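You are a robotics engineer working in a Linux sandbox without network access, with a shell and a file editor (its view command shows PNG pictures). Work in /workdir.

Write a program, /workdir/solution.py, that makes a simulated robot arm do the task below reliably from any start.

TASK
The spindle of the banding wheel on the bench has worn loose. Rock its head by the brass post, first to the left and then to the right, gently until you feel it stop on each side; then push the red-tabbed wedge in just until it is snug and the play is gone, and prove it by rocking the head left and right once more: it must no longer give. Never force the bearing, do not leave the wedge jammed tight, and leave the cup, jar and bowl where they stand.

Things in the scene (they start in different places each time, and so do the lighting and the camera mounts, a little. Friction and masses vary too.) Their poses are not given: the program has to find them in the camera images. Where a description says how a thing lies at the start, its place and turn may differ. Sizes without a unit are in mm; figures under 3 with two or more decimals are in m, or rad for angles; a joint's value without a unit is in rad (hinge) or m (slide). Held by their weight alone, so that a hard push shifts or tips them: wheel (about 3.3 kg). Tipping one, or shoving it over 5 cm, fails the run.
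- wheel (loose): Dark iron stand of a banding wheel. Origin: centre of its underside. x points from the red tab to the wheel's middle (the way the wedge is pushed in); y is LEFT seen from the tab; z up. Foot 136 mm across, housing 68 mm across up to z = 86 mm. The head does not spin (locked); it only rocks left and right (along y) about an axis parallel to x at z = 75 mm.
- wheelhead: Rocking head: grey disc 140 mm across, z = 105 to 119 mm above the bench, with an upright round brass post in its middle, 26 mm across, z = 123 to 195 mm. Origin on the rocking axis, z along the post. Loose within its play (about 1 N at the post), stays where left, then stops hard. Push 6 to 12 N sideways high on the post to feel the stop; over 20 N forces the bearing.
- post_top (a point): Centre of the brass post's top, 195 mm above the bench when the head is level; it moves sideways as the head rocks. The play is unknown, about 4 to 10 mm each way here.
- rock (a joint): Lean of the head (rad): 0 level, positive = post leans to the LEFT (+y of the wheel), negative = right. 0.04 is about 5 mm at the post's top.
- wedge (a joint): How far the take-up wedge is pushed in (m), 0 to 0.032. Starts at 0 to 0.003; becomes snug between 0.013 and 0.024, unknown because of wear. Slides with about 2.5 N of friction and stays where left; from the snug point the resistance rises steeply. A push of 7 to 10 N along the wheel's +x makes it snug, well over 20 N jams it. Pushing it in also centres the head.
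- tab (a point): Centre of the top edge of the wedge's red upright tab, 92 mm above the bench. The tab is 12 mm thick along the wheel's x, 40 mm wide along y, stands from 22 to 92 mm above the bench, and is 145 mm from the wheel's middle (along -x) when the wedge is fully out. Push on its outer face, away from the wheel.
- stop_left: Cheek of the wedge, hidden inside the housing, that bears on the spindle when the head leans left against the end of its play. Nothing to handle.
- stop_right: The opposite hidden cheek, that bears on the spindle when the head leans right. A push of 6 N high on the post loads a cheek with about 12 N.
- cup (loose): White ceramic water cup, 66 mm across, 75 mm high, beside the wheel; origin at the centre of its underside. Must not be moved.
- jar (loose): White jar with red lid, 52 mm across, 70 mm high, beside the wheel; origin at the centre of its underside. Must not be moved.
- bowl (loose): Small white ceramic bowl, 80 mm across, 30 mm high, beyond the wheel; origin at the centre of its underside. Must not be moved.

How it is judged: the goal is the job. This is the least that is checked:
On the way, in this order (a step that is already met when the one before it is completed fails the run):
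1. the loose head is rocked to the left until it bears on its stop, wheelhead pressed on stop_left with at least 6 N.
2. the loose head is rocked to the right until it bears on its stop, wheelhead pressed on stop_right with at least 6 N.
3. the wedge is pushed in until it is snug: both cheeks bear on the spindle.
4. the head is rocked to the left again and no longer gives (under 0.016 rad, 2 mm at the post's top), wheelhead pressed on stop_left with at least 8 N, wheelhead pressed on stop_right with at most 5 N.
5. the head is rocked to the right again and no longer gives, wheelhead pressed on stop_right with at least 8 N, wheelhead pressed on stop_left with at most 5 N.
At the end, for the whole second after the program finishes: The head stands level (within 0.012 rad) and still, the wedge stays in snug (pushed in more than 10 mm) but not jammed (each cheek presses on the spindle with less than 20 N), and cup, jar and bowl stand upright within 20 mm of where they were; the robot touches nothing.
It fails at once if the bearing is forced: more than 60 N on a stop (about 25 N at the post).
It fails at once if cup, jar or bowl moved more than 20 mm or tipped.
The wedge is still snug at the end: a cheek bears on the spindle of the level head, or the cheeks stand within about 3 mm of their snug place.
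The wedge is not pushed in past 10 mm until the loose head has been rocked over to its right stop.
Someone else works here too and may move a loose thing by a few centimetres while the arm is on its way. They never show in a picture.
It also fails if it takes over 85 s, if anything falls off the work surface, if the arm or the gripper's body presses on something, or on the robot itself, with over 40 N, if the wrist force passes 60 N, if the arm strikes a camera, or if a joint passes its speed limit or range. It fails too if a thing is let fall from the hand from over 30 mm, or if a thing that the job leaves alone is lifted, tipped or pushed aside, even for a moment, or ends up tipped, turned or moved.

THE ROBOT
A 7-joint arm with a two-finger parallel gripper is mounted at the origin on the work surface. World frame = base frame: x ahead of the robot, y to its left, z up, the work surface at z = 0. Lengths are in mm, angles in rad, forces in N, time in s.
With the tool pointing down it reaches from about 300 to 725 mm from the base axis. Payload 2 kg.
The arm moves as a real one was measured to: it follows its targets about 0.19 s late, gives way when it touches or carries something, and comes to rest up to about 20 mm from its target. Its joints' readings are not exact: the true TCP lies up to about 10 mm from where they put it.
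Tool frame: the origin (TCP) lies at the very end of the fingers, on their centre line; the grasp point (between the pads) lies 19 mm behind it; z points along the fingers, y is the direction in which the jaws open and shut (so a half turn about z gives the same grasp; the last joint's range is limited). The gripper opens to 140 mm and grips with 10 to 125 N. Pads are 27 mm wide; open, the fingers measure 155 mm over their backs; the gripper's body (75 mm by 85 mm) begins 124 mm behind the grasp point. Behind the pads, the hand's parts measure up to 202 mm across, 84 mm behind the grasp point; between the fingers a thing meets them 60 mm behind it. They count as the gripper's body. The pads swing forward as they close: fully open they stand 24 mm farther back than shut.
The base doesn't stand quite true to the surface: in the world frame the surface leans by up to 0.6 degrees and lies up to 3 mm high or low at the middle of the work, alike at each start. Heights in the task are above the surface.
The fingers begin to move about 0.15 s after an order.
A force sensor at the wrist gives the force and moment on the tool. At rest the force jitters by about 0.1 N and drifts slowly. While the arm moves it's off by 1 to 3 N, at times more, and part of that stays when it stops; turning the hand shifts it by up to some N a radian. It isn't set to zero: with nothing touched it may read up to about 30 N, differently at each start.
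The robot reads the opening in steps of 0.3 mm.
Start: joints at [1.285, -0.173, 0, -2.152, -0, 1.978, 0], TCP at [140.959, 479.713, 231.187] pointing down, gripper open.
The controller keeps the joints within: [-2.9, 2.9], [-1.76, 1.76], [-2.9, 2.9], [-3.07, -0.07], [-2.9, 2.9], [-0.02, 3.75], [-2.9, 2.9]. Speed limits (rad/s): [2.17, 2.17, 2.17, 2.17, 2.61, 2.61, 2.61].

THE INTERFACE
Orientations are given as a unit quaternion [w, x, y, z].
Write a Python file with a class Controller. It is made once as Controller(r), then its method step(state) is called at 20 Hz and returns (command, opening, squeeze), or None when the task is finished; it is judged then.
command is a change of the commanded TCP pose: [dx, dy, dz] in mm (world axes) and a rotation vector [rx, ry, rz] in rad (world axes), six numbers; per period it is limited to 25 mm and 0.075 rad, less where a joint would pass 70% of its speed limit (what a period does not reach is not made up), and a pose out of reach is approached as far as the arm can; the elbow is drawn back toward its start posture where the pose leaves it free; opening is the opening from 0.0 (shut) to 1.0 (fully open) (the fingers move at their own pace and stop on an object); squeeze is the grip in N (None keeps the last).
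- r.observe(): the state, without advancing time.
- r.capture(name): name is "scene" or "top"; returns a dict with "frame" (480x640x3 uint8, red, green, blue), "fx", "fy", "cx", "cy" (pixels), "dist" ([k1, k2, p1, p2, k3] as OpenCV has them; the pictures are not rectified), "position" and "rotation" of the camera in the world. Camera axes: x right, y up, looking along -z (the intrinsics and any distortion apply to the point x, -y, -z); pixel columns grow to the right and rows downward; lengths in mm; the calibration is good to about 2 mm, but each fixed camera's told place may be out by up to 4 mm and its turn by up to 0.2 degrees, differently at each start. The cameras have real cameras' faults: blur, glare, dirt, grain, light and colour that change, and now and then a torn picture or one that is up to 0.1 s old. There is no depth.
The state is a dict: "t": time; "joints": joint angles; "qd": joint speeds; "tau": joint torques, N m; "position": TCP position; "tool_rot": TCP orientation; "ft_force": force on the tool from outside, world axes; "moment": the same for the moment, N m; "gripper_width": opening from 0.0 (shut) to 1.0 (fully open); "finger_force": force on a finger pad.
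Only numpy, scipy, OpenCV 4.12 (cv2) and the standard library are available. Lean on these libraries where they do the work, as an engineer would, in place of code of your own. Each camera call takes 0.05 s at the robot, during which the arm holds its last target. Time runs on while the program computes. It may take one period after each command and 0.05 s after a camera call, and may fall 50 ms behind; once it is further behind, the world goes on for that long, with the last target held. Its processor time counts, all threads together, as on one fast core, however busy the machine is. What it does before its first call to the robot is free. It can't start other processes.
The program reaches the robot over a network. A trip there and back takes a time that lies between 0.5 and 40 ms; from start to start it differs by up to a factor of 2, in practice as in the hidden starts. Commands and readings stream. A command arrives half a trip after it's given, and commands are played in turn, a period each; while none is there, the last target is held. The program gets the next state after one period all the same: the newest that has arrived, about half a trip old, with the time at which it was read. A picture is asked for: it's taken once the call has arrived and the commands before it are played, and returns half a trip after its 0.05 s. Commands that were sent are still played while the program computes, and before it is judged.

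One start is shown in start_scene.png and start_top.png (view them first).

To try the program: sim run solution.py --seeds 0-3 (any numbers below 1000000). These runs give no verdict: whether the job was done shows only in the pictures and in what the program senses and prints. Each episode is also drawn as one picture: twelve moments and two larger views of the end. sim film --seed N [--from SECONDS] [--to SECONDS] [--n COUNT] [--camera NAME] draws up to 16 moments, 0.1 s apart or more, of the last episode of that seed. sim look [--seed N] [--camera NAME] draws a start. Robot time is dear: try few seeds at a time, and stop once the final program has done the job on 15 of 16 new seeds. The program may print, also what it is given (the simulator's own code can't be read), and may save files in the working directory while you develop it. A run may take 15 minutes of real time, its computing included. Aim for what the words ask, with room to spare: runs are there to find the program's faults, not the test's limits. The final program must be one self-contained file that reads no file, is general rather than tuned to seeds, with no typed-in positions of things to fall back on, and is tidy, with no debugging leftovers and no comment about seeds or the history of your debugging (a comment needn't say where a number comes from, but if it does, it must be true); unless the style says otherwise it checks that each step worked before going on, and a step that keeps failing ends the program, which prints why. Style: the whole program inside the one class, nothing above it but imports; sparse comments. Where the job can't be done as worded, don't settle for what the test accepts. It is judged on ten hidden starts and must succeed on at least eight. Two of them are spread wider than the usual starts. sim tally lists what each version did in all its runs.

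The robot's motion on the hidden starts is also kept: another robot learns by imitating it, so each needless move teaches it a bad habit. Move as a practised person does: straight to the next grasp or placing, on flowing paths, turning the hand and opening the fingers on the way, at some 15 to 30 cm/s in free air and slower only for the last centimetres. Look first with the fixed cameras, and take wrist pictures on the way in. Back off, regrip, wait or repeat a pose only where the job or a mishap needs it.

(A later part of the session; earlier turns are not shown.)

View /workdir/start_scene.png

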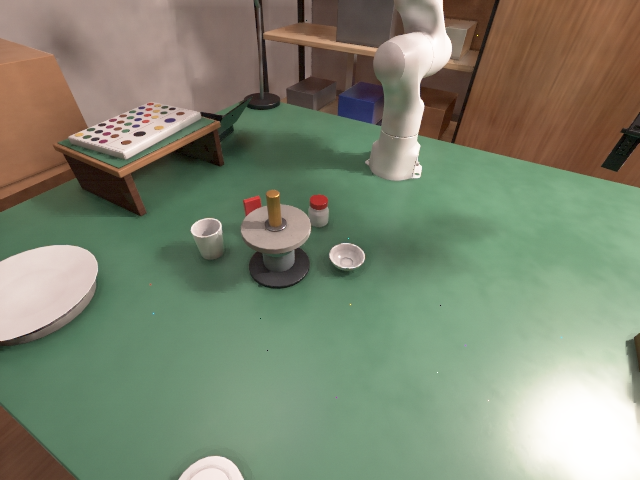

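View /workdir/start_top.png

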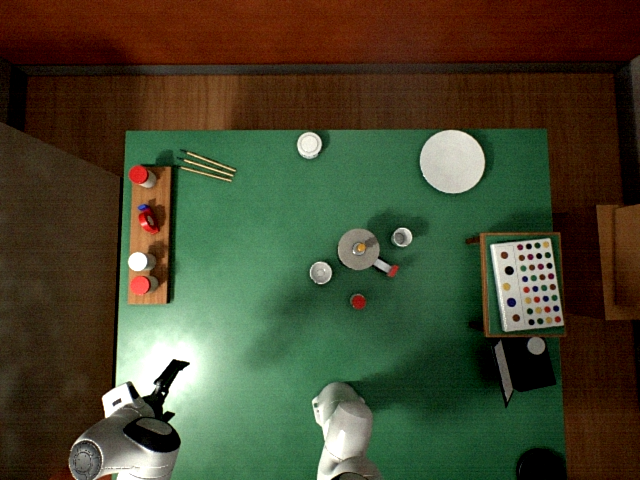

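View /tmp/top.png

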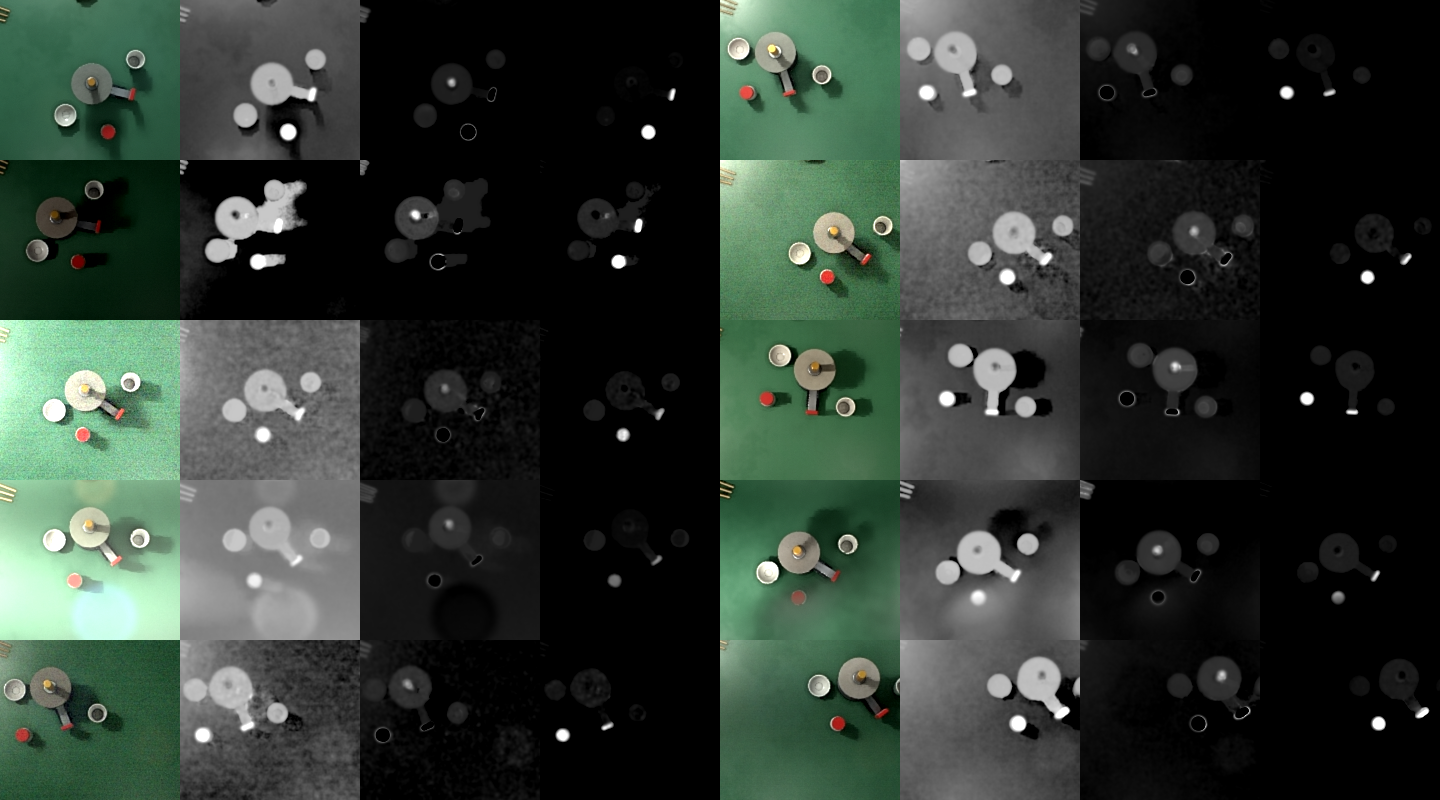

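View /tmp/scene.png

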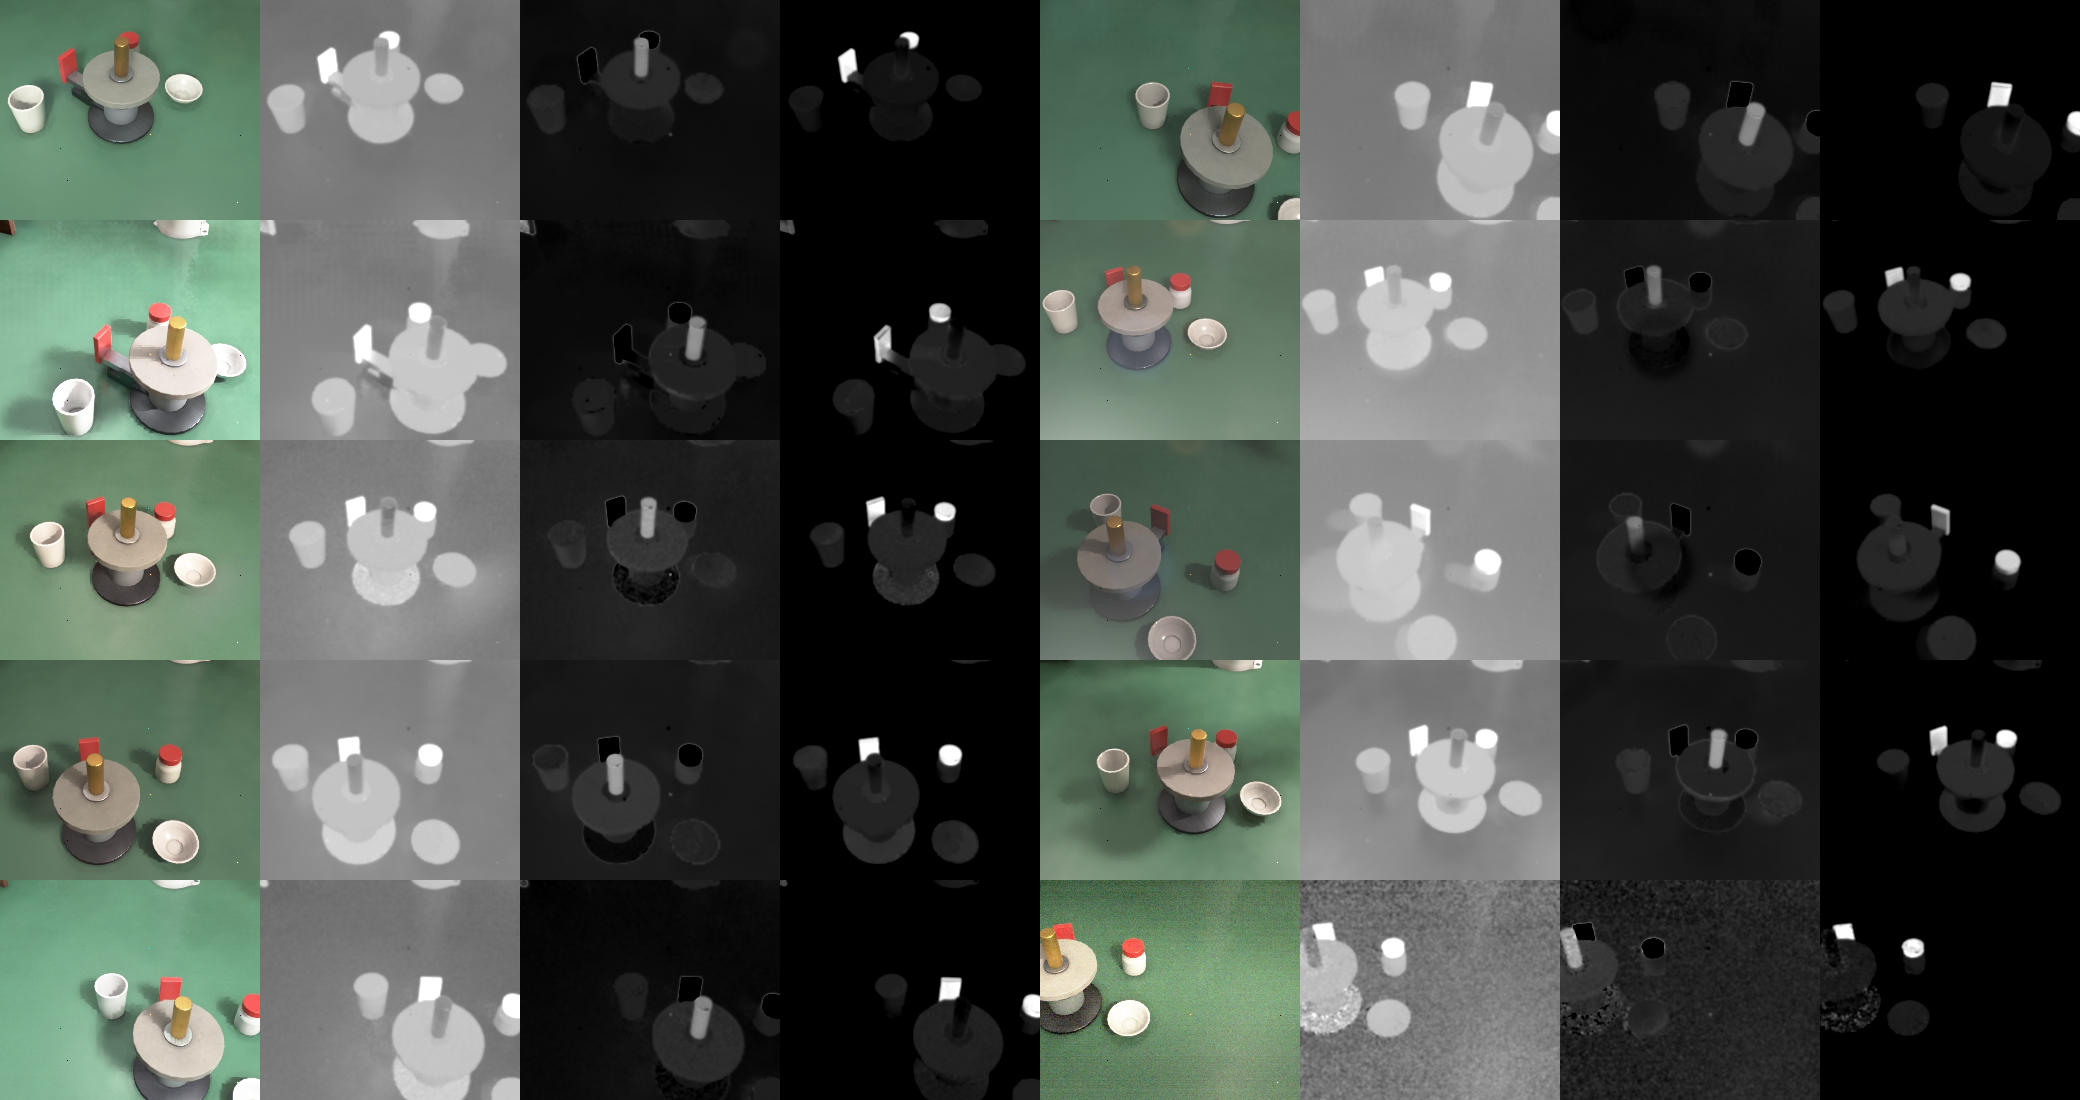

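```bash
cd /workdir; cat > dev/vision.py <<'E'
import cv2
import numpy as np
from scipy.ndimage import maximum_filter
from scipy.optimize import least_squares
from scipy.spatial.transform import Rotation


class Controller:
    GREY, BRASS, RED = range(3)

    def __init__(self, r):
        cv2.setNumThreads(1)
        self.r = r
        tab = [(x, y, z) for x in (-151, -139) for y in (-20, 20) for z in (22, 92)]
        # Convex parts, the nearest to a camera above first: vertices, colour, rocks, slides.
        self.parts = [(self.cylinder(13, 123, 195), self.BRASS, 1, 0),
                      (self.cylinder(70, 105, 119), self.GREY, 1, 0),
                      (np.array(tab, float), self.RED, 0, 1),
                      (self.cylinder(68, 0, 8), self.GREY, 0, 0)]

    #VISION
    # ---- Seeing. A wheel pose is (x, y, yaw, lean of the head, travel of the wedge).

    @staticmethod
    def cylinder(radius, low, high):
        turns = np.linspace(0, 2 * np.pi, 32, endpoint=False)
        return np.array([(radius * np.cos(a), radius * np.sin(a), z) for z in (low, high) for a in turns])

    @staticmethod
    def place(pose, points, rocks=0, slides=0):
        x, y, z = np.asarray(points, float).T
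        lean = pose[3] * rocks
        x = x + pose[4] * slides
        y, z = y + (z - 75) * lean, z - y * lean
        c, s = np.cos(pose[2]), np.sin(pose[2])
        return np.stack([pose[0] + c * x - s * y, pose[1] + s * x + c * y, z], -1)

    def picture(self, name):
        shot = self.r.capture(name)
        lens = np.array([[shot["fx"], 0, shot["cx"]], [0, shot["fy"], shot["cy"]], [0, 0, 1]])
        frame = cv2.undistort(shot["frame"], lens, np.asarray(shot["dist"], float))
        floor = 0.12 * np.median(frame[::8, ::8, 1]) + 2
        r, g, b = cv2.split(cv2.log(cv2.GaussianBlur(frame.astype(np.float32), (5, 5), 0.8) + float(floor)))
        grey = np.minimum((r + b) / 2 - g, 0.05)
        brass = np.minimum(g - b, 0.6 * (r - b)) - np.maximum(0, r - g - 0.6 * (g - b))
        red = r - g - 0.5 * np.abs(g - b)
        axes = Rotation.from_quat(np.roll(shot["rotation"], -1)).as_matrix() * [1, -1, -1]
        return {"maps": (grey, np.maximum(brass, 0), np.clip(red, 0, 0.8)),
                "matrix": lens @ axes.T, "eye": np.asarray(shot["position"], float)}

    @staticmethod
    def project(view, points):
        rays = (points - view["eye"]) @ view["matrix"].T
        return (rays[..., :2] / rays[..., 2:]).astype(points.dtype)

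    @staticmethod
    def sample(view, colour, pixels):
        return cv2.remap(view["maps"][colour], pixels.astype(np.float32), None, cv2.INTER_LINEAR,
                         borderMode=cv2.BORDER_REPLICATE)

    def outline(self, view, pose, count=48):
        """Visible silhouette points of the parts: model points, outward image normals, part numbers."""
        hulls, rims = [], []
        for vertices, _, rocks, slides in self.parts:
            pixels = self.project(view, self.place(pose, vertices, rocks, slides)).astype(np.float32)
            ring = cv2.convexHull(pixels, returnPoints=False)[:, 0]
            sides = pixels[np.roll(ring, -1)] - pixels[ring]
            lengths = np.linalg.norm(sides, axis=1)
            at = np.interp((np.arange(count) + 0.5) / count * lengths.sum(),
                           np.r_[0, lengths.cumsum()], np.arange(len(ring) + 1))
            side, share = at.astype(int), (at % 1)[:, None]
            normals = sides[:, ::-1] * [1, -1] / lengths[:, None]
            hulls.append((normals, np.sum(normals * pixels[ring], axis=1)))
            rims.append((vertices[ring[side]] * (1 - share) + vertices[np.roll(ring, -1)[side]] * share,
                         pixels[ring[side]] + sides[side] * share, normals[side]))
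        found = []
        for i, (points, pixels, normals) in enumerate(rims):
            seen = np.ones(count, bool)
            for j, (walls, offsets) in enumerate(hulls):
                if j < i or (j > i and self.parts[i][1] == self.GREY):
                    seen &= (pixels @ walls.T - offsets).max(axis=1) > 1.5
            found.append((points[seen], normals[seen], np.full(seen.sum(), i)))
        return [np.concatenate(column) for column in zip(*found)]

    def fit(self, view, pose):
        """Pull the outline onto the colour edges; returns the pose and each part's share of matched edge."""
        start = pose = np.array(pose, float)
        pixel = np.linalg.norm(self.project(view, self.place(pose, [(0, 0, 119), (0, 1, 119), (1, 0, 119)]))
                               - self.project(view, self.place(pose, [(0, 0, 119)])), axis=1).max()
        for reach in (14, 10, 6, 5):
            points, normals, part = self.outline(view, pose)
            colours, rocks, slides = np.array([p[1:] for p in self.parts])[part].T
            pixels = self.project(view, self.place(pose, points, rocks, slides))
            steps = np.linspace(-1, 1, 25) * max(reach * pixel, 2.5)
            across = pixels[:, None] + steps[:, None] * normals[:, None]
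            drop = np.choose(colours[:, None], [self.sample(view, c, across - normals[:, None])
                                                - self.sample(view, c, across + normals[:, None])
                                                for c in range(3)])
            best = np.argmax(drop * np.linspace(1, -1, 25).__pow__(2).__rsub__(2.5), axis=1)
            rows = np.arange(len(best))
            edges = across[rows, best]
            sharp = (drop[rows, best] > 0.03) & (best > 0) & (best < 24)

            def misfit(q):
                off = np.sum((self.project(view, self.place(q, points, rocks, slides)) - edges) * normals, axis=1)
                return np.r_[off * sharp, (q - start) * [0.01, 0.01, 1, 15, 0.7]]

            result = least_squares(misfit, pose, loss="cauchy", f_scale=reach / 7, max_nfev=5,
                                   x_scale=[1, 1, 0.01, 0.01, 1])
            pose = result.x
        matched = sharp & (np.abs(result.fun[:len(sharp)]) < 1.3)
        return pose, np.bincount(part, matched, 4) / np.maximum(np.bincount(part, minlength=4), 10)

    def guesses(self, view, wedge):
        """Rough poses, likeliest first: a brass upright within reach with something red at the tab's distance."""
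        grid = np.stack(np.meshgrid(np.arange(200, 800, 5.0), np.arange(-500, 500, 5.0), [0.0]), -1)[:, :, 0]
        brass = sum(self.sample(view, self.BRASS, self.project(view, grid + [0, 0, z])) for z in (135, 160, 185))
        brass = cv2.GaussianBlur(brass, (0, 0), 1.2)
        peaks = (brass == maximum_filter(brass, 13)) & (np.linalg.norm(grid, axis=2) < 830)
        yaws = np.radians(np.arange(-180, 180, 3))
        for x, y, _ in grid[peaks][np.argsort(-brass[peaks])[:3]]:
            def red_at(distance):
                spots = [self.place((x, y, yaw, 0, 0), [(wedge - distance, side, 88) for side in (-14, 0, 14)])
                         for yaw in yaws]
                return self.sample(view, self.RED, self.project(view, np.array(spots))).mean(axis=1)
            red = np.maximum(red_at(141), red_at(133)) - 0.5 * red_at(175)
            tops = np.flatnonzero((red == maximum_filter(red, 11, mode="wrap")) & (red > 0.03))
            for yaw in yaws[tops[np.argsort(-red[tops])[:2]]]:
                yield x, y, yaw, 0, wedge
    #END
E
cat > dev/tv.py <<'E'
import pickle,glob,cv2,numpy as np,time,sys
sys.path.insert(0,'dev')
from vision import Controller
np.set_printoptions(precision=2,suppress=True,linewidth=200)
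fs=sorted(glob.glob('data/g_*'))
class R:
    def capture(s,n): return s.d[n][s.k]
r=R(); c=Controller(r)
tiles={'top':[],'scene':[]}
for i,f in enumerate(fs):
    r.d=pickle.load(open(f,'rb')); r.k=0
    for n in ('top','scene'):
        t=time.process_time(); v=c.picture(n); t1=time.process_time()
        gs=list(c.guesses(v,1.5)); t2=time.process_time()
        res=[c.fit(v,g) for g in gs]; t3=time.process_time()
        p,q=res[0]
        print(i,n[:3],p*[1,1,57.3,1,1],q,'|',[x[1] for x in res[1:3]],'ms %.0f %.0f %.0f'%((t1-t)*1e3,(t2-t1)*1e3,(t3-t2)*1e3/len(gs)))
        pts,nr,part=c.outline(v,p); _,ro,sl=np.array([x[1:] for x in c.parts])[part].T
        px=c.project(v,c.place(p,pts,ro,sl)); ctr=c.project(v,c.place(p,[(-30,0,100)]))[0]
        S=3.2 if n=='top' else 1.9
        M=np.array([[S,0,160-S*ctr[0]],[0,S,160-S*ctr[1]]])
        im=cv2.warpAffine(r.d[n][0]['frame'][...,::-1].copy(),M,(320,320))
        for u in px@M[:,:2].T+M[:,2]: cv2.circle(im,tuple(np.round(u).astype(int)),1,(255,255,0),-1)
        tiles[n].append(im)
for n in tiles: cv2.imwrite('/tmp/%s.png'%n,np.vstack([np.hstack(tiles[n][i:i+6]) for i in range(0,24,6)]))
E
python3 dev/tv.py
```

View /tmp/scene.png

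```text
0 top [553.45  77.4   73.68   0.04   0.16] [1. 1. 1. 0.] | [array([0.48, 0.37, 0.27, 0.  ]), array([0.5 , 0.27, 0.1 , 0.  ])] ms 40 54 43
0 sce [550.53  71.75  76.06  -0.02   3.74] [0.85 0.83 0.85 1.  ] | [array([0.85, 0.83, 0.83, 1.  ]), array([0.35, 0.  , 0.  , 0.  ])] ms 16 57 33
1 top [588.81   3.78  -8.49  -0.04  -0.83] [0.96 1.   1.   0.  ] | [array([0.75, 0.07, 0.21, 0.  ]), array([0.73, 0.1 , 0.1 , 0.  ])] ms 15 46 37
1 sce [574.42  -0.79  -8.17  -0.03   1.21] [1.   0.82 0.79 0.88] | [array([0.56, 0.49, 0.36, 0.06]), array([0.54, 0.43, 0.2 , 0.12])] ms 12 48 33
2 top [660.13 -55.79  19.7    0.05   1.59] [1.   0.97 1.   0.9 ] | [array([0.96, 0.13, 0.21, 0.  ]), array([0.83, 0.2 , 0.27, 0.  ])] ms 12 47 36
2 sce [655.16 -51.    20.03   0.02   4.57] [0.9  0.83 0.96 1.  ] | [array([0.35, 0.12, 0.  , 0.  ]), array([0.21, 0.06, 0.37, 0.  ])] ms 12 50 32
3 top [ 557.7  -441.09   76.1    -0.05   10.01] [0.65 0.13 0.23 0.  ] | [array([0.75, 0.17, 0.17, 0.  ]), array([1. , 0.9, 1. , 0. ])] ms 14 46 38
3 sce [561.82 101.34  31.74  -0.02   3.44] [0.9 1.  1.  1. ] | [array([0.88, 0.93, 0.15, 1.  ]), array([0.25, 0.  , 0.12, 0.  ])] ms 17 38 32
4 top [ 291.3  -448.24   74.48    0.08    1.46] [0.73 0.47 0.15 0.36] | [array([0.88, 0.89, 0.98, 0.5 ]), array([0.65, 0.33, 0.21, 0.29])] ms 15 69 46
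4 sce [585.09 -47.36   4.62   0.     4.66] [0.96 0.88 0.79 1.  ] | [array([0.48, 0.  , 0.  , 0.  ]), array([0.17, 0.03, 0.11, 0.  ])] ms 14 59 32
5 top [686.4   -9.27  22.54   0.04   3.45] [0.79 1.   0.98 0.75] | [array([0.58, 0.1 , 0.25, 0.  ])] ms 18 51 36
5 sce [684.34  -9.43  23.37   0.01   4.61] [0.88 0.96 1.   0.9 ] | [array([0.96, 0.79, 0.1 , 0.97]), array([0.73, 0.24, 0.75, 0.21])] ms 16 55 32
6 top [ 556.83 -443.41   78.94   -0.07   11.96] [0.83 0.13 0.21 0.  ] | [array([0.77, 0.17, 0.1 , 0.  ]), array([0.46, 0.27, 0.27, 0.  ])] ms 14 49 40
6 sce [658.   232.2   23.66  -0.01   1.84] [0.69 1.   1.   1.  ] | [array([0.6 , 0.86, 0.4 , 1.  ]), array([0.23, 0.07, 0.35, 0.  ])] ms 13 47 49
7 top [ 584.56 -482.43  101.52    0.05    7.36] [0.67 0.2  0.21 0.17] | [array([0.65, 0.17, 0.  , 0.16]), array([1.  , 0.76, 0.6 , 0.7 ])] ms 16 66 42
7 sce [630.52 180.69  82.18  -0.04   4.58] [0.85 0.45 0.67 1.  ] | [array([0.79, 0.6 , 0.65, 0.97]), array([0.46, 0.03, 0.56, 0.  ])] ms 14 53 42
8 top [ 561.34 -444.64   64.6    -0.15    8.35] [0.69 0.4  0.29 0.25] | [array([0.79, 0.4 , 0.17, 0.22]), array([0.73, 0.96, 1.  , 0.83])] ms 20 48 35
8 sce [710.61  31.26  40.     0.01   3.5 ] [0.75 1.   1.   1.  ] | [array([0.79, 0.97, 0.17, 1.  ]), array([0.58, 0.27, 0.71, 0.02])] ms 15 51 39
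9 top [ 266.48 -471.57  113.85   -0.01   11.54] [0.5  0.16 0.29 0.12] | [array([0.54, 0.17, 0.19, 0.16]), array([1.  , 1.  , 0.67, 0.  ])] ms 18 64 45
9 sce [591.45  91.94  -7.78   0.     5.35] [1.   0.76 0.61 1.  ] | [array([1.  , 0.75, 0.87, 1.  ]), array([0.5 , 0.03, 0.27, 0.  ])] ms 24 64 34
10 top [563.78 127.58  22.98  -0.05  -0.47] [1. 1. 1. 0.] | [array([1.  , 1.  , 0.62, 0.  ]), array([0.83, 0.07, 0.29, 0.  ])] ms 27 59 39
10 sce [558.81 124.35 -42.4    0.03 -14.26] [0.98 0.97 0.27 1.  ] | [array([0.85, 0.97, 1.  , 1.  ]), array([0.4 , 0.03, 0.1 , 0.04])] ms 16 48 40
11 top [ 290.7  -438.91   59.34   -0.      2.01] [0.52 0.2  0.17 0.  ] | [array([0.56, 0.32, 0.04, 0.  ]), array([0.85, 0.96, 1.  , 0.77])] ms 49 48 43
11 sce [703.9   85.76   8.18   0.01   3.56] [0.56 0.96 0.97 1.  ] | [array([0.15, 0.11, 0.14, 0.  ]), array([0.33, 0.07, 0.08, 0.  ])] ms 21 72 43
12 top [675.91  93.07  45.57   0.01   0.3 ] [1.   1.   0.54 0.64] | [array([0.58, 0.  , 0.29, 0.  ]), array([0.6 , 0.  , 0.21, 0.  ])] ms 27 72 45
12 sce [675.37  91.45  38.6   -0.     2.33] [0.79 1.   1.   1.  ] | [array([0.35, 0.07, 0.29, 0.  ]), array([0.38, 0.07, 0.12, 0.  ])] ms 23 63 44
13 top [ 558.49 -430.34   68.43   -0.04    1.5 ] [0.52 0.27 0.27 0.33] | [array([0.79, 0.53, 0.1 , 0.33]), array([0.77, 0.43, 0.19, 0.29])] ms 27 63 45
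13 sce [663.23 215.4   21.02  -0.01   3.93] [0.83 1.   0.93 1.  ] | [array([0.42, 0.06, 0.24, 0.  ]), array([0.46, 0.12, 0.3 , 0.  ])] ms 16 63 42
14 top [686.28 -92.3   36.91   0.04   1.2 ] [1.   0.97 0.94 1.  ] | [array([0.92, 0.21, 0.17, 0.04]), array([0.88, 0.23, 0.27, 0.12])] ms 79 67 40
14 sce [683.88 -89.88  37.93  -0.01   3.11] [1.   0.85 1.   0.88] | [array([0.96, 0.8 , 0.25, 0.81]), array([0.56, 0.32, 0.3 , 0.27])] ms 22 66 41
15 top [ 286.91 -443.46   63.94    0.02    2.63] [0.83 0.2  0.27 0.  ] | [array([0.62, 0.14, 0.1 , 0.  ]), array([1. , 1. , 1. , 0.8])] ms 16 48 36
15 sce [640.25 213.11  18.23   0.01   2.54] [0.81 1.   0.93 1.  ] | [array([1.  , 0.9 , 0.42, 1.  ]), array([0.25, 0.26, 0.56, 0.  ])] ms 14 57 37
16 top [ 269.25 -445.53   69.12   -0.15    1.81] [0.6  0.3  0.35 0.12] | [array([0.73, 0.23, 0.1 , 0.21]), array([0.81, 0.31, 0.27, 0.04])] ms 12 46 36
16 sce [598.8   14.92 -12.88   0.02   2.  ] [1.   0.72 0.52 1.  ] | [array([0.96, 0.81, 1.  , 1.  ]), array([0.08, 0.25, 0.36, 0.  ])] ms 12 88 46
17 top [632.94  38.69  34.07  -0.     0.87] [0.96 1.   1.   0.  ] | [array([0.67, 0.1 , 0.23, 0.  ]), array([0.88, 0.13, 0.25, 0.  ])] ms 18 66 49
17 sce [633.67  35.33  34.95  -0.03   5.17] [0.94 1.   1.   1.  ] | [array([0.73, 1.  , 0.08, 1.  ]), array([0.46, 0.  , 0.  , 0.  ])] ms 20 71 46
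18 top [579.96 -58.02  30.86   0.04  -2.07] [1.  0.9 1.  0. ] | [array([0.58, 0.14, 0.25, 0.  ]), array([0.6 , 0.27, 0.06, 0.  ])] ms 16 49 33
18 sce [572.59 -54.05 -40.91   0.01  -2.03] [1.   0.97 0.23 1.  ] | [array([0.98, 1.  , 0.28, 1.  ]), array([0.23, 0.12, 0.08, 0.02])] ms 18 49 30
19 top [660.   217.96   6.14  -0.03   1.48] [0.88 1.   0.9  0.64] | [array([0.5 , 0.13, 0.29, 0.08]), array([0.56, 0.13, 0.15, 0.08])] ms 14 47 35
19 sce [651.26 214.43 -57.38   0.02  -5.66] [0.96 1.   0.21 0.96] | [array([0.88, 1.  , 0.96, 1.  ]), array([0.42, 0.1 , 0.1 , 0.  ])] ms 16 64 47
20 top [651.76 121.78   5.66  -0.08   1.79] [1.  1.  1.  0.3] | [array([0.79, 0.1 , 0.29, 0.  ]), array([0.77, 0.13, 0.1 , 0.  ])] ms 17 60 46
20 sce [648.65 118.03   4.47  -0.03   6.33] [0.79 0.92 0.86 1.  ] | [array([0.71, 0.76, 0.21, 1.  ]), array([0.44, 0.19, 0.07, 0.  ])] ms 22 64 45
21 top [678.81  47.65  -5.29  -0.02   1.14] [0.94 0.93 1.   0.4 ] | [array([0.52, 0.3 , 0.21, 0.  ]), array([0.52, 0.23, 0.12, 0.  ])] ms 16 50 47
21 sce [669.44  42.    -5.06   0.01   1.54] [0.54 0.82 0.57 0.86] | [array([0.54, 0.83, 0.42, 0.86]), array([0.31, 0.16, 0.04, 0.  ])] ms 20 61 33
22 top [ 559.91 -445.88   75.77   -0.04    8.87] [0.81 0.14 0.23 0.  ] | [array([1.  , 0.96, 0.98, 0.3 ]), array([0.67, 0.07, 0.15, 0.  ])] ms 15 48 48
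22 sce [658.9  128.3    3.88  -0.01   4.12] [0.71 0.88 0.72 1.  ] | [] ms 13 58 38
23 top [ 566.63 -430.08   65.23    0.     -5.58] [0.46 0.24 0.27 0.  ] | [array([0.69, 0.1 , 0.  , 0.  ]), array([1.  , 0.9 , 0.73, 0.  ])] ms 19 65 35
23 sce [578.85 130.76  -4.07   0.     3.98] [0.98 0.83 0.67 1.  ] | [array([1.  , 0.84, 0.68, 1.  ]), array([0.44, 0.  , 0.1 , 0.  ])] ms 14 48 38
```

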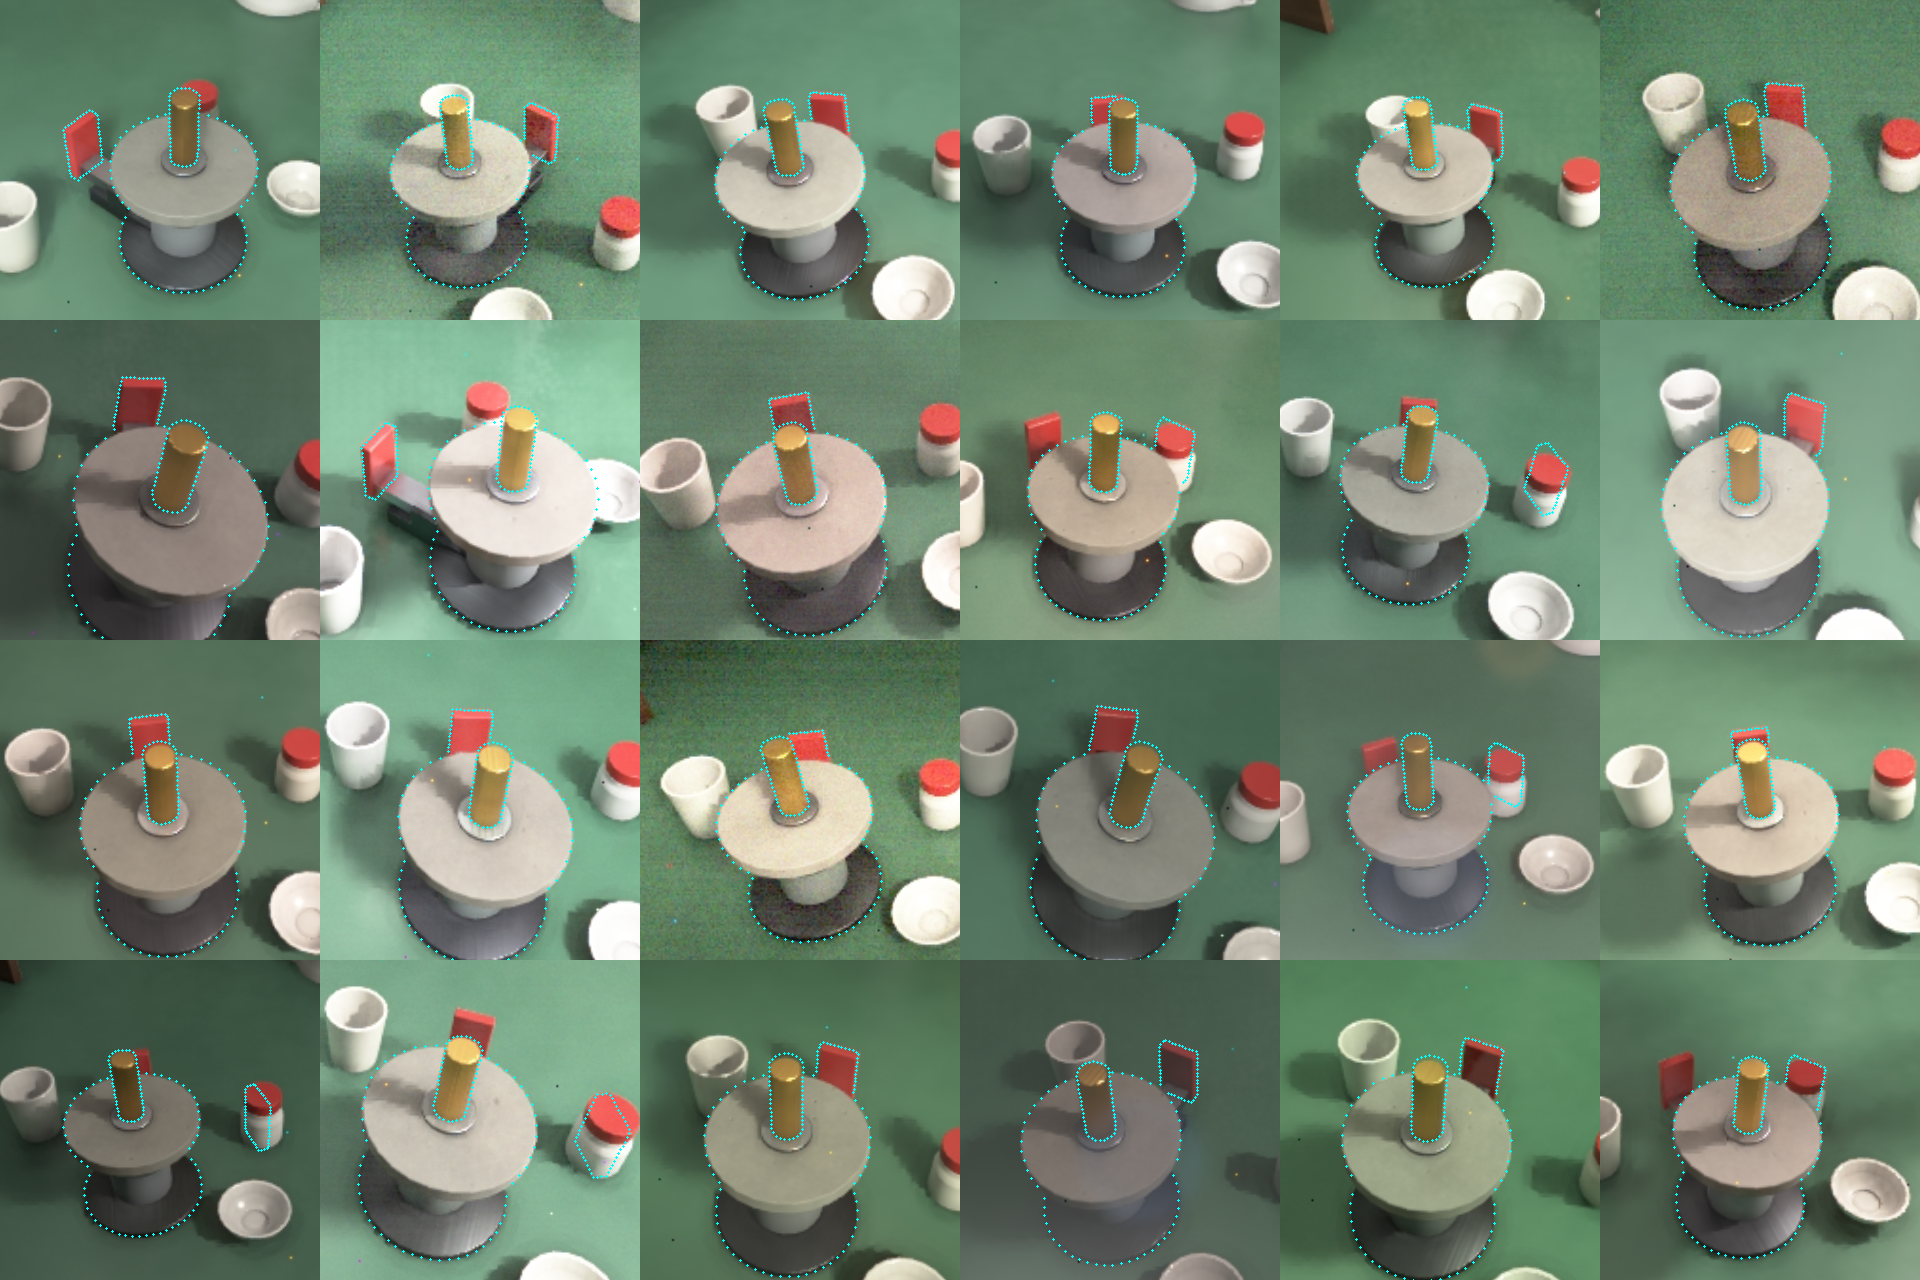

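```bash
cd /workdir; python3 - <<'E'
s=open('dev/vision.py').read()
i=s.index("    def guesses"); 
s=s[:i]+'''    def guesses(self, view, near=None):
        """Rough poses, likeliest first: a brass upright on a grey disc, with red at the tab's distance."""
        middle, span, turn = ((500, 0, 0, 0, 1.5), (330, 500), np.pi) if near is None else (near, (90, 90), 0.5)
        xs, ys = (middle[i] + np.arange(-span[i], span[i], 5.0) for i in (0, 1))
        grid = np.stack(np.meshgrid(xs, ys, [0.0]), -1)[:, :, 0]
        brass = sum(self.sample(view, self.BRASS, self.project(view, grid + [0, 0, z])) for z in (135, 160, 185))
        brass = cv2.GaussianBlur(brass, (0, 0), 1.2)
        peaks = brass == maximum_filter(brass, 13)
        posts, strength = grid[peaks], brass[peaks]

        def around(colour, centres, angles, radius, z):
            ring = np.stack([radius * np.cos(angles), radius * np.sin(angles), np.full(len(angles), z)], -1)
            return self.sample(view, colour, self.project(view, centres[:, None] + ring))

        angles = np.linspace(0, 2 * np.pi, 24, endpoint=False)
        rim = around(self.GREY, posts, angles, 55, 119) - around(self.GREY, posts, angles, 90, 119)
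        posts = posts[np.argsort(-strength * np.clip(np.percentile(rim, 35, axis=1), 0.003, 0.1))[:3]]
        yaws = middle[2] + np.arange(-turn, turn, 0.04)
        inner, outer, beyond = (around(self.RED, posts, yaws, middle[4] - d, 88) for d in (133, 143, 175))
        for post, red in zip(posts, uniform_filter1d(np.maximum(inner, outer) - 0.5 * beyond, 7, axis=1)):
            tops = np.flatnonzero((red == maximum_filter(red, 11)) & (red > 0.02))
            for yaw in yaws[tops[np.argsort(-red[tops])[:2]]]:
                yield post[0], post[1], yaw, 0, middle[4]
    #END
'''
s=s.replace("import maximum_filter","import maximum_filter, uniform_filter1d")
s=s.replace("drop * np.linspace(1, -1, 25).__pow__(2).__rsub__(2.5)","drop * (2.5 - np.linspace(-1, 1, 25) ** 2)")
open('dev/vision.py','w').write(s)
t=open('dev/tv.py').read()
t=t.replace("c.guesses(v,1.5)","c.guesses(v,None if n=='top' else p)")
open('dev/tv.py','w').write(t)
E
python3 dev/tv.py
cat > dev/mk_exp.py <<'E'
s=open('dev/vision.py').read()
s=s.replace("    #VISION",'''        self.job=self.work(); self.log=[]; self.tag=''; self.open=1.0; self.pics=[]
        self.s=r.observe(); self.cmd=np.array(self.s['position']); self.rot=Rotation.from_quat(np.roll(self.s['tool_rot'],-1))
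    def step(self,s):
        self.s=s
        o=next(self.job,None)
        self.log.append(dict(s,cmd=self.cmd.copy(),tag=self.tag,open=self.open))
        if o is None:
            import pickle,time
            pickle.dump((self.log,self.pose,self.pics),open('/workdir/data/e_%d.pkl'%time.time_ns(),'wb'))
        return o
    def go(self,p,rot=None):
        d=p-self.cmd; self.cmd=np.array(p,float); w=np.zeros(3)
        if rot is not None: w=(rot*self.rot.inv()).as_rotvec(); self.rot=rot
        return np.r_[d,w],self.open,125
    def move(self,p,T,rot=None,look=False):
        a=self.cmd.copy(); r0=self.rot; n=int(T*20)
        for i in range(1,n+1):
            u=i/n; u=u**3*(10-15*u+6*u*u)
            yield self.go(a+(p-a)*u, None if rot is None else Rotation.from_rotvec((rot*r0.inv()).as_rotvec()*u)*r0)
            if look and i%8==0:
                v=self.picture('scene'); p_,q=self.fit(v,next(self.guesses(v,self.pose))); print(round(self.s['t'],2),self.s['position'].round(),p_.round(2),q.round(2))
    def hold(self,T):
        for i in range(int(T*20)): yield self.go(self.cmd)
    def settle(self,p,T):
        for i in range(int(T*20)): yield self.go(self.cmd+0.08*(p-self.s['position']))
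    def push(self,d,F,v,f0):
        for i in range(200):
            if -(self.s['ft_force']-f0)@d>F: break
            yield self.go(self.cmd+d*v/20)
        yield from self.hold(0.8)
    def see(self):
        v=self.picture('scene'); p,q=self.fit(v,next(self.guesses(v,self.pose))); print(self.tag,round(self.s['t'],2),p.round(3),q.round(2)); 
        self.pics.append((self.tag,self.r.capture('scene')))
        return p
    def work(self):
        v=self.picture('top'); pt=self.fit(v,next(self.guesses(v)))[0]; self.pose=pt; print('top',pt.round(2))
        ps=self.see(); self.pose=p=(pt+ps)/2
        ex=np.array([np.cos(p[2]),np.sin(p[2]),0]); ey=np.array([-ex[1],ex[0],0]); ez=np.array([0,0,1.])
        rot=Rotation.from_matrix(np.c_[ex,-ey,-ez]); c=np.r_[p[:2],0]
        self.tag='fly'; self.open=0.55
        yield from self.move(c+ez*240,2.8,rot,True)
        self.tag='hold'; yield from self.hold(1)
        c[:2]+=(self.see()-ps)[:2]
        self.tag='settle'; yield from self.settle(c+ez*240,1.5)
        self.tag='down'; yield from self.move(self.cmd-ez*70,0.8); yield from self.hold(0.6); f0=self.s['ft_force'].copy(); c0=self.cmd.copy()
        self.see()
        self.tag='left'; yield from self.push(ey,7,15,f0); self.see()
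        self.tag='right'; yield from self.push(-ey,7,15,f0); self.see()
        self.tag='back'; yield from self.move(c0,0.6); yield from self.move(c0-ex*190,1.2); self.open=0
        yield from self.move(c0-ex*195-ez*105,1.0); yield from self.settle(c-ex*190+ez*65,1); yield from self.hold(0.4); f0=self.s['ft_force'].copy()
        self.tag='wedge'; yield from self.push(ex,8,15,f0); self.see()
        self.tag='back2'; yield from self.move(self.cmd-ex*40,0.6); yield from self.move(self.cmd+ez*105,0.8); self.open=0.55; yield from self.move(c0,1.5); yield from self.hold(0.5); f0=self.s['ft_force'].copy()
        self.see()
        self.tag='left2'; yield from self.push(ey,7,15,f0); self.see()
        self.tag='right2'; yield from self.push(-ey,7,15,f0); self.see()
        self.tag='up'; yield from self.move(c0,0.6); yield from self.move(c0+ez*80,0.8); yield from self.hold(0.4); self.see()
''')
open('dev/exp.py','w').write(s)
E
python3 dev/mk_exp.py; time sim run dev/exp.py --seeds 1-2
```

```text
0 top [553.42  77.44  73.73   0.04   0.14] [1. 1. 1. 0.] | [array([0.42, 0.4 , 0.19, 0.  ]), array([0.42, 0.37, 0.27, 0.  ])] ms 97 2210 45
0 sce [550.5   71.76  76.21  -0.02   4.01] [0.85 0.83 0.85 1.  ] | [array([0.85, 0.83, 0.83, 1.  ])] ms 23 2 51
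1 top [588.91   4.13  -8.32  -0.04  -0.81] [0.9 1.  1.  0. ] | [array([0.65, 0.1 , 0.23, 0.  ]), array([0.73, 0.1 , 0.25, 0.  ])] ms 33 565 39
1 sce [574.69  -0.87  -8.18  -0.03   0.29] [1.   0.79 0.77 0.84] | [] ms 17 2 39
2 top [660.1  -55.81  19.55   0.05   1.6 ] [1.   0.97 1.   0.9 ] | [array([0.38, 0.12, 0.23, 0.27]), array([0.94, 0.13, 0.25, 0.  ])] ms 15 275 38
2 sce [655.16 -51.02  20.05   0.02   4.56] [0.85 0.83 0.96 1.  ] | [] ms 21 2 40
3 top [567.16 102.91  32.61  -0.05   2.21] [1.  0.9 1.  0. ] | [array([0.42, 0.22, 0.17, 0.23]), array([0.52, 0.22, 0.42, 0.16])] ms 17 86 38
3 sce [561.72 101.27  31.8   -0.02   3.38] [0.9 1.  1.  1. ] | [array([0.  , 0.  , 0.15, 0.  ])] ms 18 2 28
4 top [593.27 -51.22   5.23   0.     1.74] [0.9  0.86 0.98 0.5 ] | [] ms 17 32 39
4 sce [585.21 -47.41   4.66   0.     4.43] [1.   0.88 0.82 1.  ] | [] ms 15 2 38
5 top [686.33  -9.38  22.45   0.04   3.55] [0.81 1.   0.94 0.75] | [array([0.62, 0.13, 0.19, 0.  ]), array([0.52, 0.07, 0.23, 0.  ])] ms 13 457 36
5 sce [684.28  -9.37  23.46   0.01   4.37] [0.88 0.96 1.   0.9 ] | [] ms 17 2 32
6 top [661.75 232.32  24.46  -0.04   1.75] [0.83 0.89 1.   0.75] | [array([0.83, 0.1 , 0.25, 0.  ]), array([0.79, 0.1 , 0.25, 0.  ])] ms 14 80 36
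6 sce [658.05 232.2   23.65  -0.     1.85] [0.73 1.   1.   1.  ] | [array([0.17, 0.12, 0.21, 0.  ]), array([0.17, 0.12, 0.06, 0.  ])] ms 16 2 34
7 top [636.31 177.26  81.33   0.01  -1.47] [1.   0.76 0.6  0.7 ] | [array([0.65, 0.2 , 0.17, 0.2 ]), array([0.62, 0.17, 0.19, 0.17])] ms 15 98 38
7 sce [630.48 180.69  82.02  -0.04   4.52] [0.88 0.52 0.65 1.  ] | [] ms 16 2 38
8 top [712.47  29.41  39.65   0.02   1.62] [0.75 0.96 1.   0.83] | [array([0.83, 1.  , 0.19, 0.91]), array([0.69, 0.47, 0.29, 0.25])] ms 14 92 36
8 sce [710.6   31.36  40.05   0.01   3.48] [0.73 1.   1.   1.  ] | [array([0.5 , 0.22, 0.54, 0.  ])] ms 16 2 35
9 top [604.34  96.11  -3.95  -0.03   1.59] [1.   1.   0.69 0.  ] | [array([0.96, 1.  , 1.  , 0.  ]), array([0.46, 0.19, 0.29, 0.12])] ms 23 120 30
9 sce [591.49  91.99  -7.61   0.     4.9 ] [1.   0.76 0.58 1.  ] | [array([0.33, 0.03, 0.23, 0.  ])] ms 15 2 32
10 top [563.7  127.72  23.01  -0.05  -0.51] [1. 1. 1. 0.] | [array([1.  , 1.  , 0.62, 0.  ]), array([0.79, 0.07, 0.29, 0.  ])] ms 13 232 37
10 sce [559.14 124.3   20.64   0.02   4.24] [0.85 0.97 1.   1.  ] | [] ms 13 2 33
11 top [707.42  87.83   8.61   0.     1.26] [0.85 0.96 1.   0.77] | [array([0.52, 0.2 , 0.19, 0.  ]), array([0.6 , 0.2 , 0.12, 0.  ])] ms 11 227 37
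11 sce [703.93  85.77   8.18   0.01   3.53] [0.56 0.96 0.97 1.  ] | [] ms 13 2 32
12 top [675.76  93.22  39.53   0.01   0.3 ] [0.92 1.   1.   0.64] | [array([0.73, 0.1 , 0.27, 0.  ])] ms 17 2231 41
12 sce [675.36  91.48  38.62  -0.     2.42] [0.79 1.   1.   1.  ] | [] ms 16 1 34
13 top [674.55 219.21  22.01  -0.01   0.69] [1.   1.   1.   0.64] | [array([0.5 , 0.27, 0.27, 0.35]), array([0.54, 0.33, 0.23, 0.38])] ms 15 99 34
13 sce [663.18 215.3   20.99  -0.01   3.97] [0.85 1.   0.93 1.  ] | [] ms 17 3 37
14 top [686.13 -92.26  36.99   0.04   1.07] [1.   0.97 0.88 1.  ] | [array([0.67, 0.17, 0.15, 0.04]), array([0.69, 0.21, 0.23, 0.  ])] ms 56 104 37
14 sce [683.88 -89.98  37.92  -0.01   3.05] [0.98 0.85 1.   0.88] | [] ms 15 2 32
15 top [647.26 219.93  19.31   0.02  -3.51] [1.  1.  1.  0.8] | [array([0.85, 0.13, 0.23, 0.  ]), array([0.85, 0.1 , 0.08, 0.  ])] ms 21 1471 37
15 sce [640.16 213.07  18.22   0.01   2.83] [0.79 1.   0.9  1.  ] | [] ms 15 2 36
16 top [598.89   7.52  49.81   0.03  -0.04] [1. 1. 1. 0.] | [array([1.  , 1.  , 0.62, 0.  ]), array([0.71, 0.3 , 0.38, 0.25])] ms 15 19 34
16 sce [598.86  15.46  50.04   0.01   6.21] [0.98 0.81 1.   1.  ] | [] ms 15 2 48
17 top [632.81  38.93  34.14  -0.01   0.86] [0.98 1.   1.   0.  ] | [array([0.67, 0.1 , 0.27, 0.  ]), array([0.88, 0.1 , 0.25, 0.  ])] ms 17 349 37
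17 sce [633.74  35.3   34.88  -0.03   4.95] [0.96 1.   1.   1.  ] | [] ms 16 3 51
18 top [579.91 -57.77  30.97   0.04  -2.14] [1.  0.9 1.  0. ] | [array([0.58, 0.17, 0.25, 0.  ]), array([0.54, 0.17, 0.25, 0.  ])] ms 16 873 46
18 sce [572.68 -54.18  32.71   0.     2.29] [0.94 1.   1.   1.  ] | [] ms 19 2 37
19 top [659.93 217.95   6.11  -0.03   1.45] [0.85 1.   0.9  0.71] | [array([0.9, 1. , 0.5, 0.8]), array([0.56, 0.17, 0.29, 0.08])] ms 15 120 42
19 sce [651.37 214.59   5.17   0.     3.37] [0.88 1.   0.96 1.  ] | [array([0.29, 0.16, 0.14, 0.07]), array([0.31, 0.2 , 0.17, 0.  ])] ms 15 2 33
20 top [651.58 121.85   5.75  -0.09   1.93] [1.  1.  1.  0.3] | [array([0.79, 0.1 , 0.29, 0.  ]), array([0.79, 0.13, 0.06, 0.  ])] ms 13 100 43
20 sce [648.68 118.06   4.54  -0.03   6.21] [0.9  0.96 0.72 1.  ] | [] ms 18 2 47
21 top [678.76  47.41  -5.41  -0.02   1.21] [0.88 0.86 1.   0.5 ] | [array([0.5 , 0.3 , 0.21, 0.  ]), array([0.5 , 0.27, 0.15, 0.04])] ms 18 95 39
21 sce [669.46  41.95  -5.04   0.01   1.55] [0.56 0.82 0.57 0.86] | [array([0.23, 0.  , 0.27, 0.04]), array([0.27, 0.  , 0.  , 0.  ])] ms 18 2 38
22 top [666.3  125.52   4.17  -0.04   0.65] [0.98 0.97 0.98 0.3 ] | [array([0.83, 0.14, 0.27, 0.  ]), array([0.77, 0.14, 0.23, 0.  ])] ms 18 97 46
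22 sce [658.9  128.3    3.88  -0.01   3.99] [0.75 0.88 0.69 1.  ] | [] ms 19 2 50
23 top [587.67 131.2   -1.06  -0.05   0.96] [1.   0.9  0.73 0.  ] | [array([1.  , 0.83, 1.  , 0.  ]), array([0.44, 0.  , 0.27, 0.  ])] ms 18 123 42
23 sce [578.9  130.77  -4.1    0.     4.07] [0.98 0.83 0.7  1.  ] | [array([0.44, 0.  , 0.23, 0.  ]), array([0.27, 0.1 , 0.74, 0.03])] ms 20 2 49
seed 1: stopped at 46.15 s: the program stopped with an error, or used up its computing time (46.15 s, 1.4 s of it while the program computed)
  peaks (forces smoothed over 0.04 s; joint_speed as a share of its limit): {'wrist_N': 9.23, 'joint_speed': 0.31}
  printed:
    Traceback (most recent call last):
      File "/workdir/dev/exp.py", line 75, in work
        self.tag='right2'; yield from self.push(-ey,7,15,f0); self.see()
                                                              ~~~~~~~~^^
      File "/workdir/dev/exp.py", line 52, in see
        v=self.picture('scene'); p,q=self.fit(v,next(self.guesses(v,self.pose))); print(self.tag,round(self.s['t'],2),p.round(3),q.round(2));
                                                ~~~~^^^^^^^^^^^^^^^^^^^^^^^^^^^
    StopIteration
    
    The above exception was the direct cause of the following exception:
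    
    Traceback (most recent call last):
      File "/workdir/dev/exp.py", line 25, in step
        o=next(self.job,None)
    RuntimeError: generator raised StopIteration
    top [5.5342e+02 7.7440e+01 1.2900e+00 4.0000e-02 1.4000e-01]
     0.0 [ 5.50451e+02  7.17920e+01  1.33100e+00 -2.60000e-02  4.04000e+00] [0.85 0.83 0.83 1.  ]
    1.99 [141. 477. 226.] [ 5.5053e+02  7.1800e+01  1.3300e+00 -2.0000e-02  3.9300e+00] [0.88 0.83 0.81 1.  ]
    2.47 [168. 458. 223.] [ 5.505e+02  7.176e+01  1.330e+00 -2.000e-02  4.000e+00] [0.85 0.8  0.81 1.  ]
    2.93 [246. 388. 227.] [ 5.5058e+02  7.1800e+01  1.3300e+00 -2.0000e-02  3.8500e+00] [0.88 0.84 0.83 1.  ]
    3.4 [349. 282. 230.] [ 5.5046e+02  7.1830e+01  1.3300e+00 -2.0000e-02  3.9100e+00] [0.88 0.83 0.81 1.  ]
    3.87 [441. 175. 236.] [ 5.505e+02  7.172e+01  1.330e+00 -2.000e-02  4.140e+00] [0.88 0.83 0.85 1.  ]
    4.33 [516. 102. 237.] [ 5.5054e+02  7.1760e+01  1.3300e+00 -2.0000e-02  3.9700e+00] [0.85 0.83 0.83 1.  ]
    4.8 [547.  74. 236.] [ 5.5051e+02  7.1790e+01  1.3300e+00 -2.0000e-02  3.8700e+00] [0.88 0.84 0.85 1.  ]
    hold 5.88 [ 5.50453e+02  7.17940e+01  1.33000e+00 -2.40000e-02  3.78700e+00] [0.85 0.83 0.85 1.  ]
    down 8.91 [ 5.50342e+02  7.15950e+01  1.33200e+00 -4.00000e-02  4.16000e+00] [0.58 0.77 0.83 0.97]
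    left 13.09 [5.50529e+02 7.16260e+01 1.33000e+00 7.00000e-02 3.97600e+00] [0.54 0.77 0.85 0.94]
    right 21.78 [ 5.50468e+02  7.15700e+01  1.32800e+00 -1.07000e-01  4.07300e+00] [0.94 0.7  0.79 1.  ]
    wedge 31.12 [ 5.50427e+02  7.18820e+01  1.24400e+00 -2.30000e-02  1.25260e+01] [0.88 0.82 0.59 1.  ]
    back2 34.65 [ 5.5058e+02  7.1570e+01  1.3220e+00 -3.7000e-02  2.6141e+01] [0.58 0.85 0.84 1.  ]
    left2 38.39 [5.50605e+02 7.14830e+01 1.32400e+00 1.40000e-02 2.61960e+01] [0.42 0.78 0.84 0.97]
seed 2: ran (48.28 s)
  peaks (forces smoothed over 0.04 s; joint_speed as a share of its limit): {'wrist_N': 10.49, 'joint_speed': 0.41}
  printed:
    top [ 5.9327e+02 -5.1220e+01  9.0000e-02  0.0000e+00  1.7400e+00]
     0.0 [ 5.85281e+02 -4.74250e+01  8.00000e-02  2.00000e-03  4.39600e+00] [0.96 0.88 0.79 1.  ]
    0.61 [141. 477. 226.] [ 5.8545e+02 -4.7190e+01  8.0000e-02  0.0000e+00  4.0800e+00] [1.   0.88 0.79 0.97]
    1.08 [171. 451. 223.] [ 5.8519e+02 -4.7410e+01  8.0000e-02  0.0000e+00  4.4100e+00] [0.94 0.88 0.85 1.  ]
    1.57 [255. 360. 227.] [ 5.8536e+02 -4.7270e+01  8.0000e-02  0.0000e+00  4.0900e+00] [1.   0.88 0.82 1.  ]
    2.05 [364. 222. 230.] [ 5.8528e+02 -4.7270e+01  8.0000e-02  0.0000e+00  4.1400e+00] [0.96 0.88 0.85 1.  ]
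    2.52 [462.  83. 237.] [ 5.8553e+02 -4.7280e+01  8.0000e-02  0.0000e+00  4.0400e+00] [1.   0.88 0.82 0.97]
    3.0 [545.  -9. 238.] [ 5.8525e+02 -4.7280e+01  8.0000e-02  0.0000e+00  4.2900e+00] [0.94 0.85 0.79 1.  ]
    3.48 [582. -48. 236.] [ 5.8532e+02 -4.7260e+01  8.0000e-02  0.0000e+00  4.2200e+00] [0.98 0.85 0.82 0.97]
    hold 4.57 [ 5.85269e+02 -4.71620e+01  8.30000e-02 -1.00000e-03  4.26700e+00] [0.92 0.88 0.79 0.97]
    down 7.62 [ 5.85164e+02 -4.71830e+01  8.40000e-02 -5.00000e-03  4.41500e+00] [0.81 0.85 0.79 0.97]
    left 11.87 [ 5.85041e+02 -4.69150e+01  7.90000e-02  6.00000e-02  5.79500e+00] [0.9  0.88 0.64 1.  ]
    right 20.22 [ 5.85864e+02 -4.68930e+01  8.50000e-02 -8.40000e-02  3.55000e+00] [0.69 0.77 0.74 0.91]
    wedge 29.82 [ 5.85023e+02 -4.73540e+01  8.60000e-02 -1.00000e-02  2.37600e+01] [0.92 0.83 0.88 0.97]
    back2 33.37 [ 5.85096e+02 -4.69370e+01  1.65000e-01 -1.50000e-02  3.14600e+00] [0.83 0.8  0.37 1.  ]
    left2 37.22 [ 5.85202e+02 -4.70150e+01  1.59000e-01  0.00000e+00  3.11800e+00] [0.88 0.84 0.4  1.  ]
    right2 44.87 [ 5.8564e+02 -4.7404e+01  7.6000e-02 -7.0000e-03  2.5420e+01] [0.77 0.87 0.93 0.97]
    up 46.82 [ 5.85161e+02 -4.73240e+01  7.60000e-02 -1.00000e-02  2.58770e+01] [0.94 0.83 0.93 1.  ]
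seed 1 drawn, picture: /workdir/pics/film_26_1.png
seed 2 drawn, picture: /workdir/pics/film_26_2.png
2 run

real	2m53.779s
user	0m0.054s
sys	0m0.017s
```

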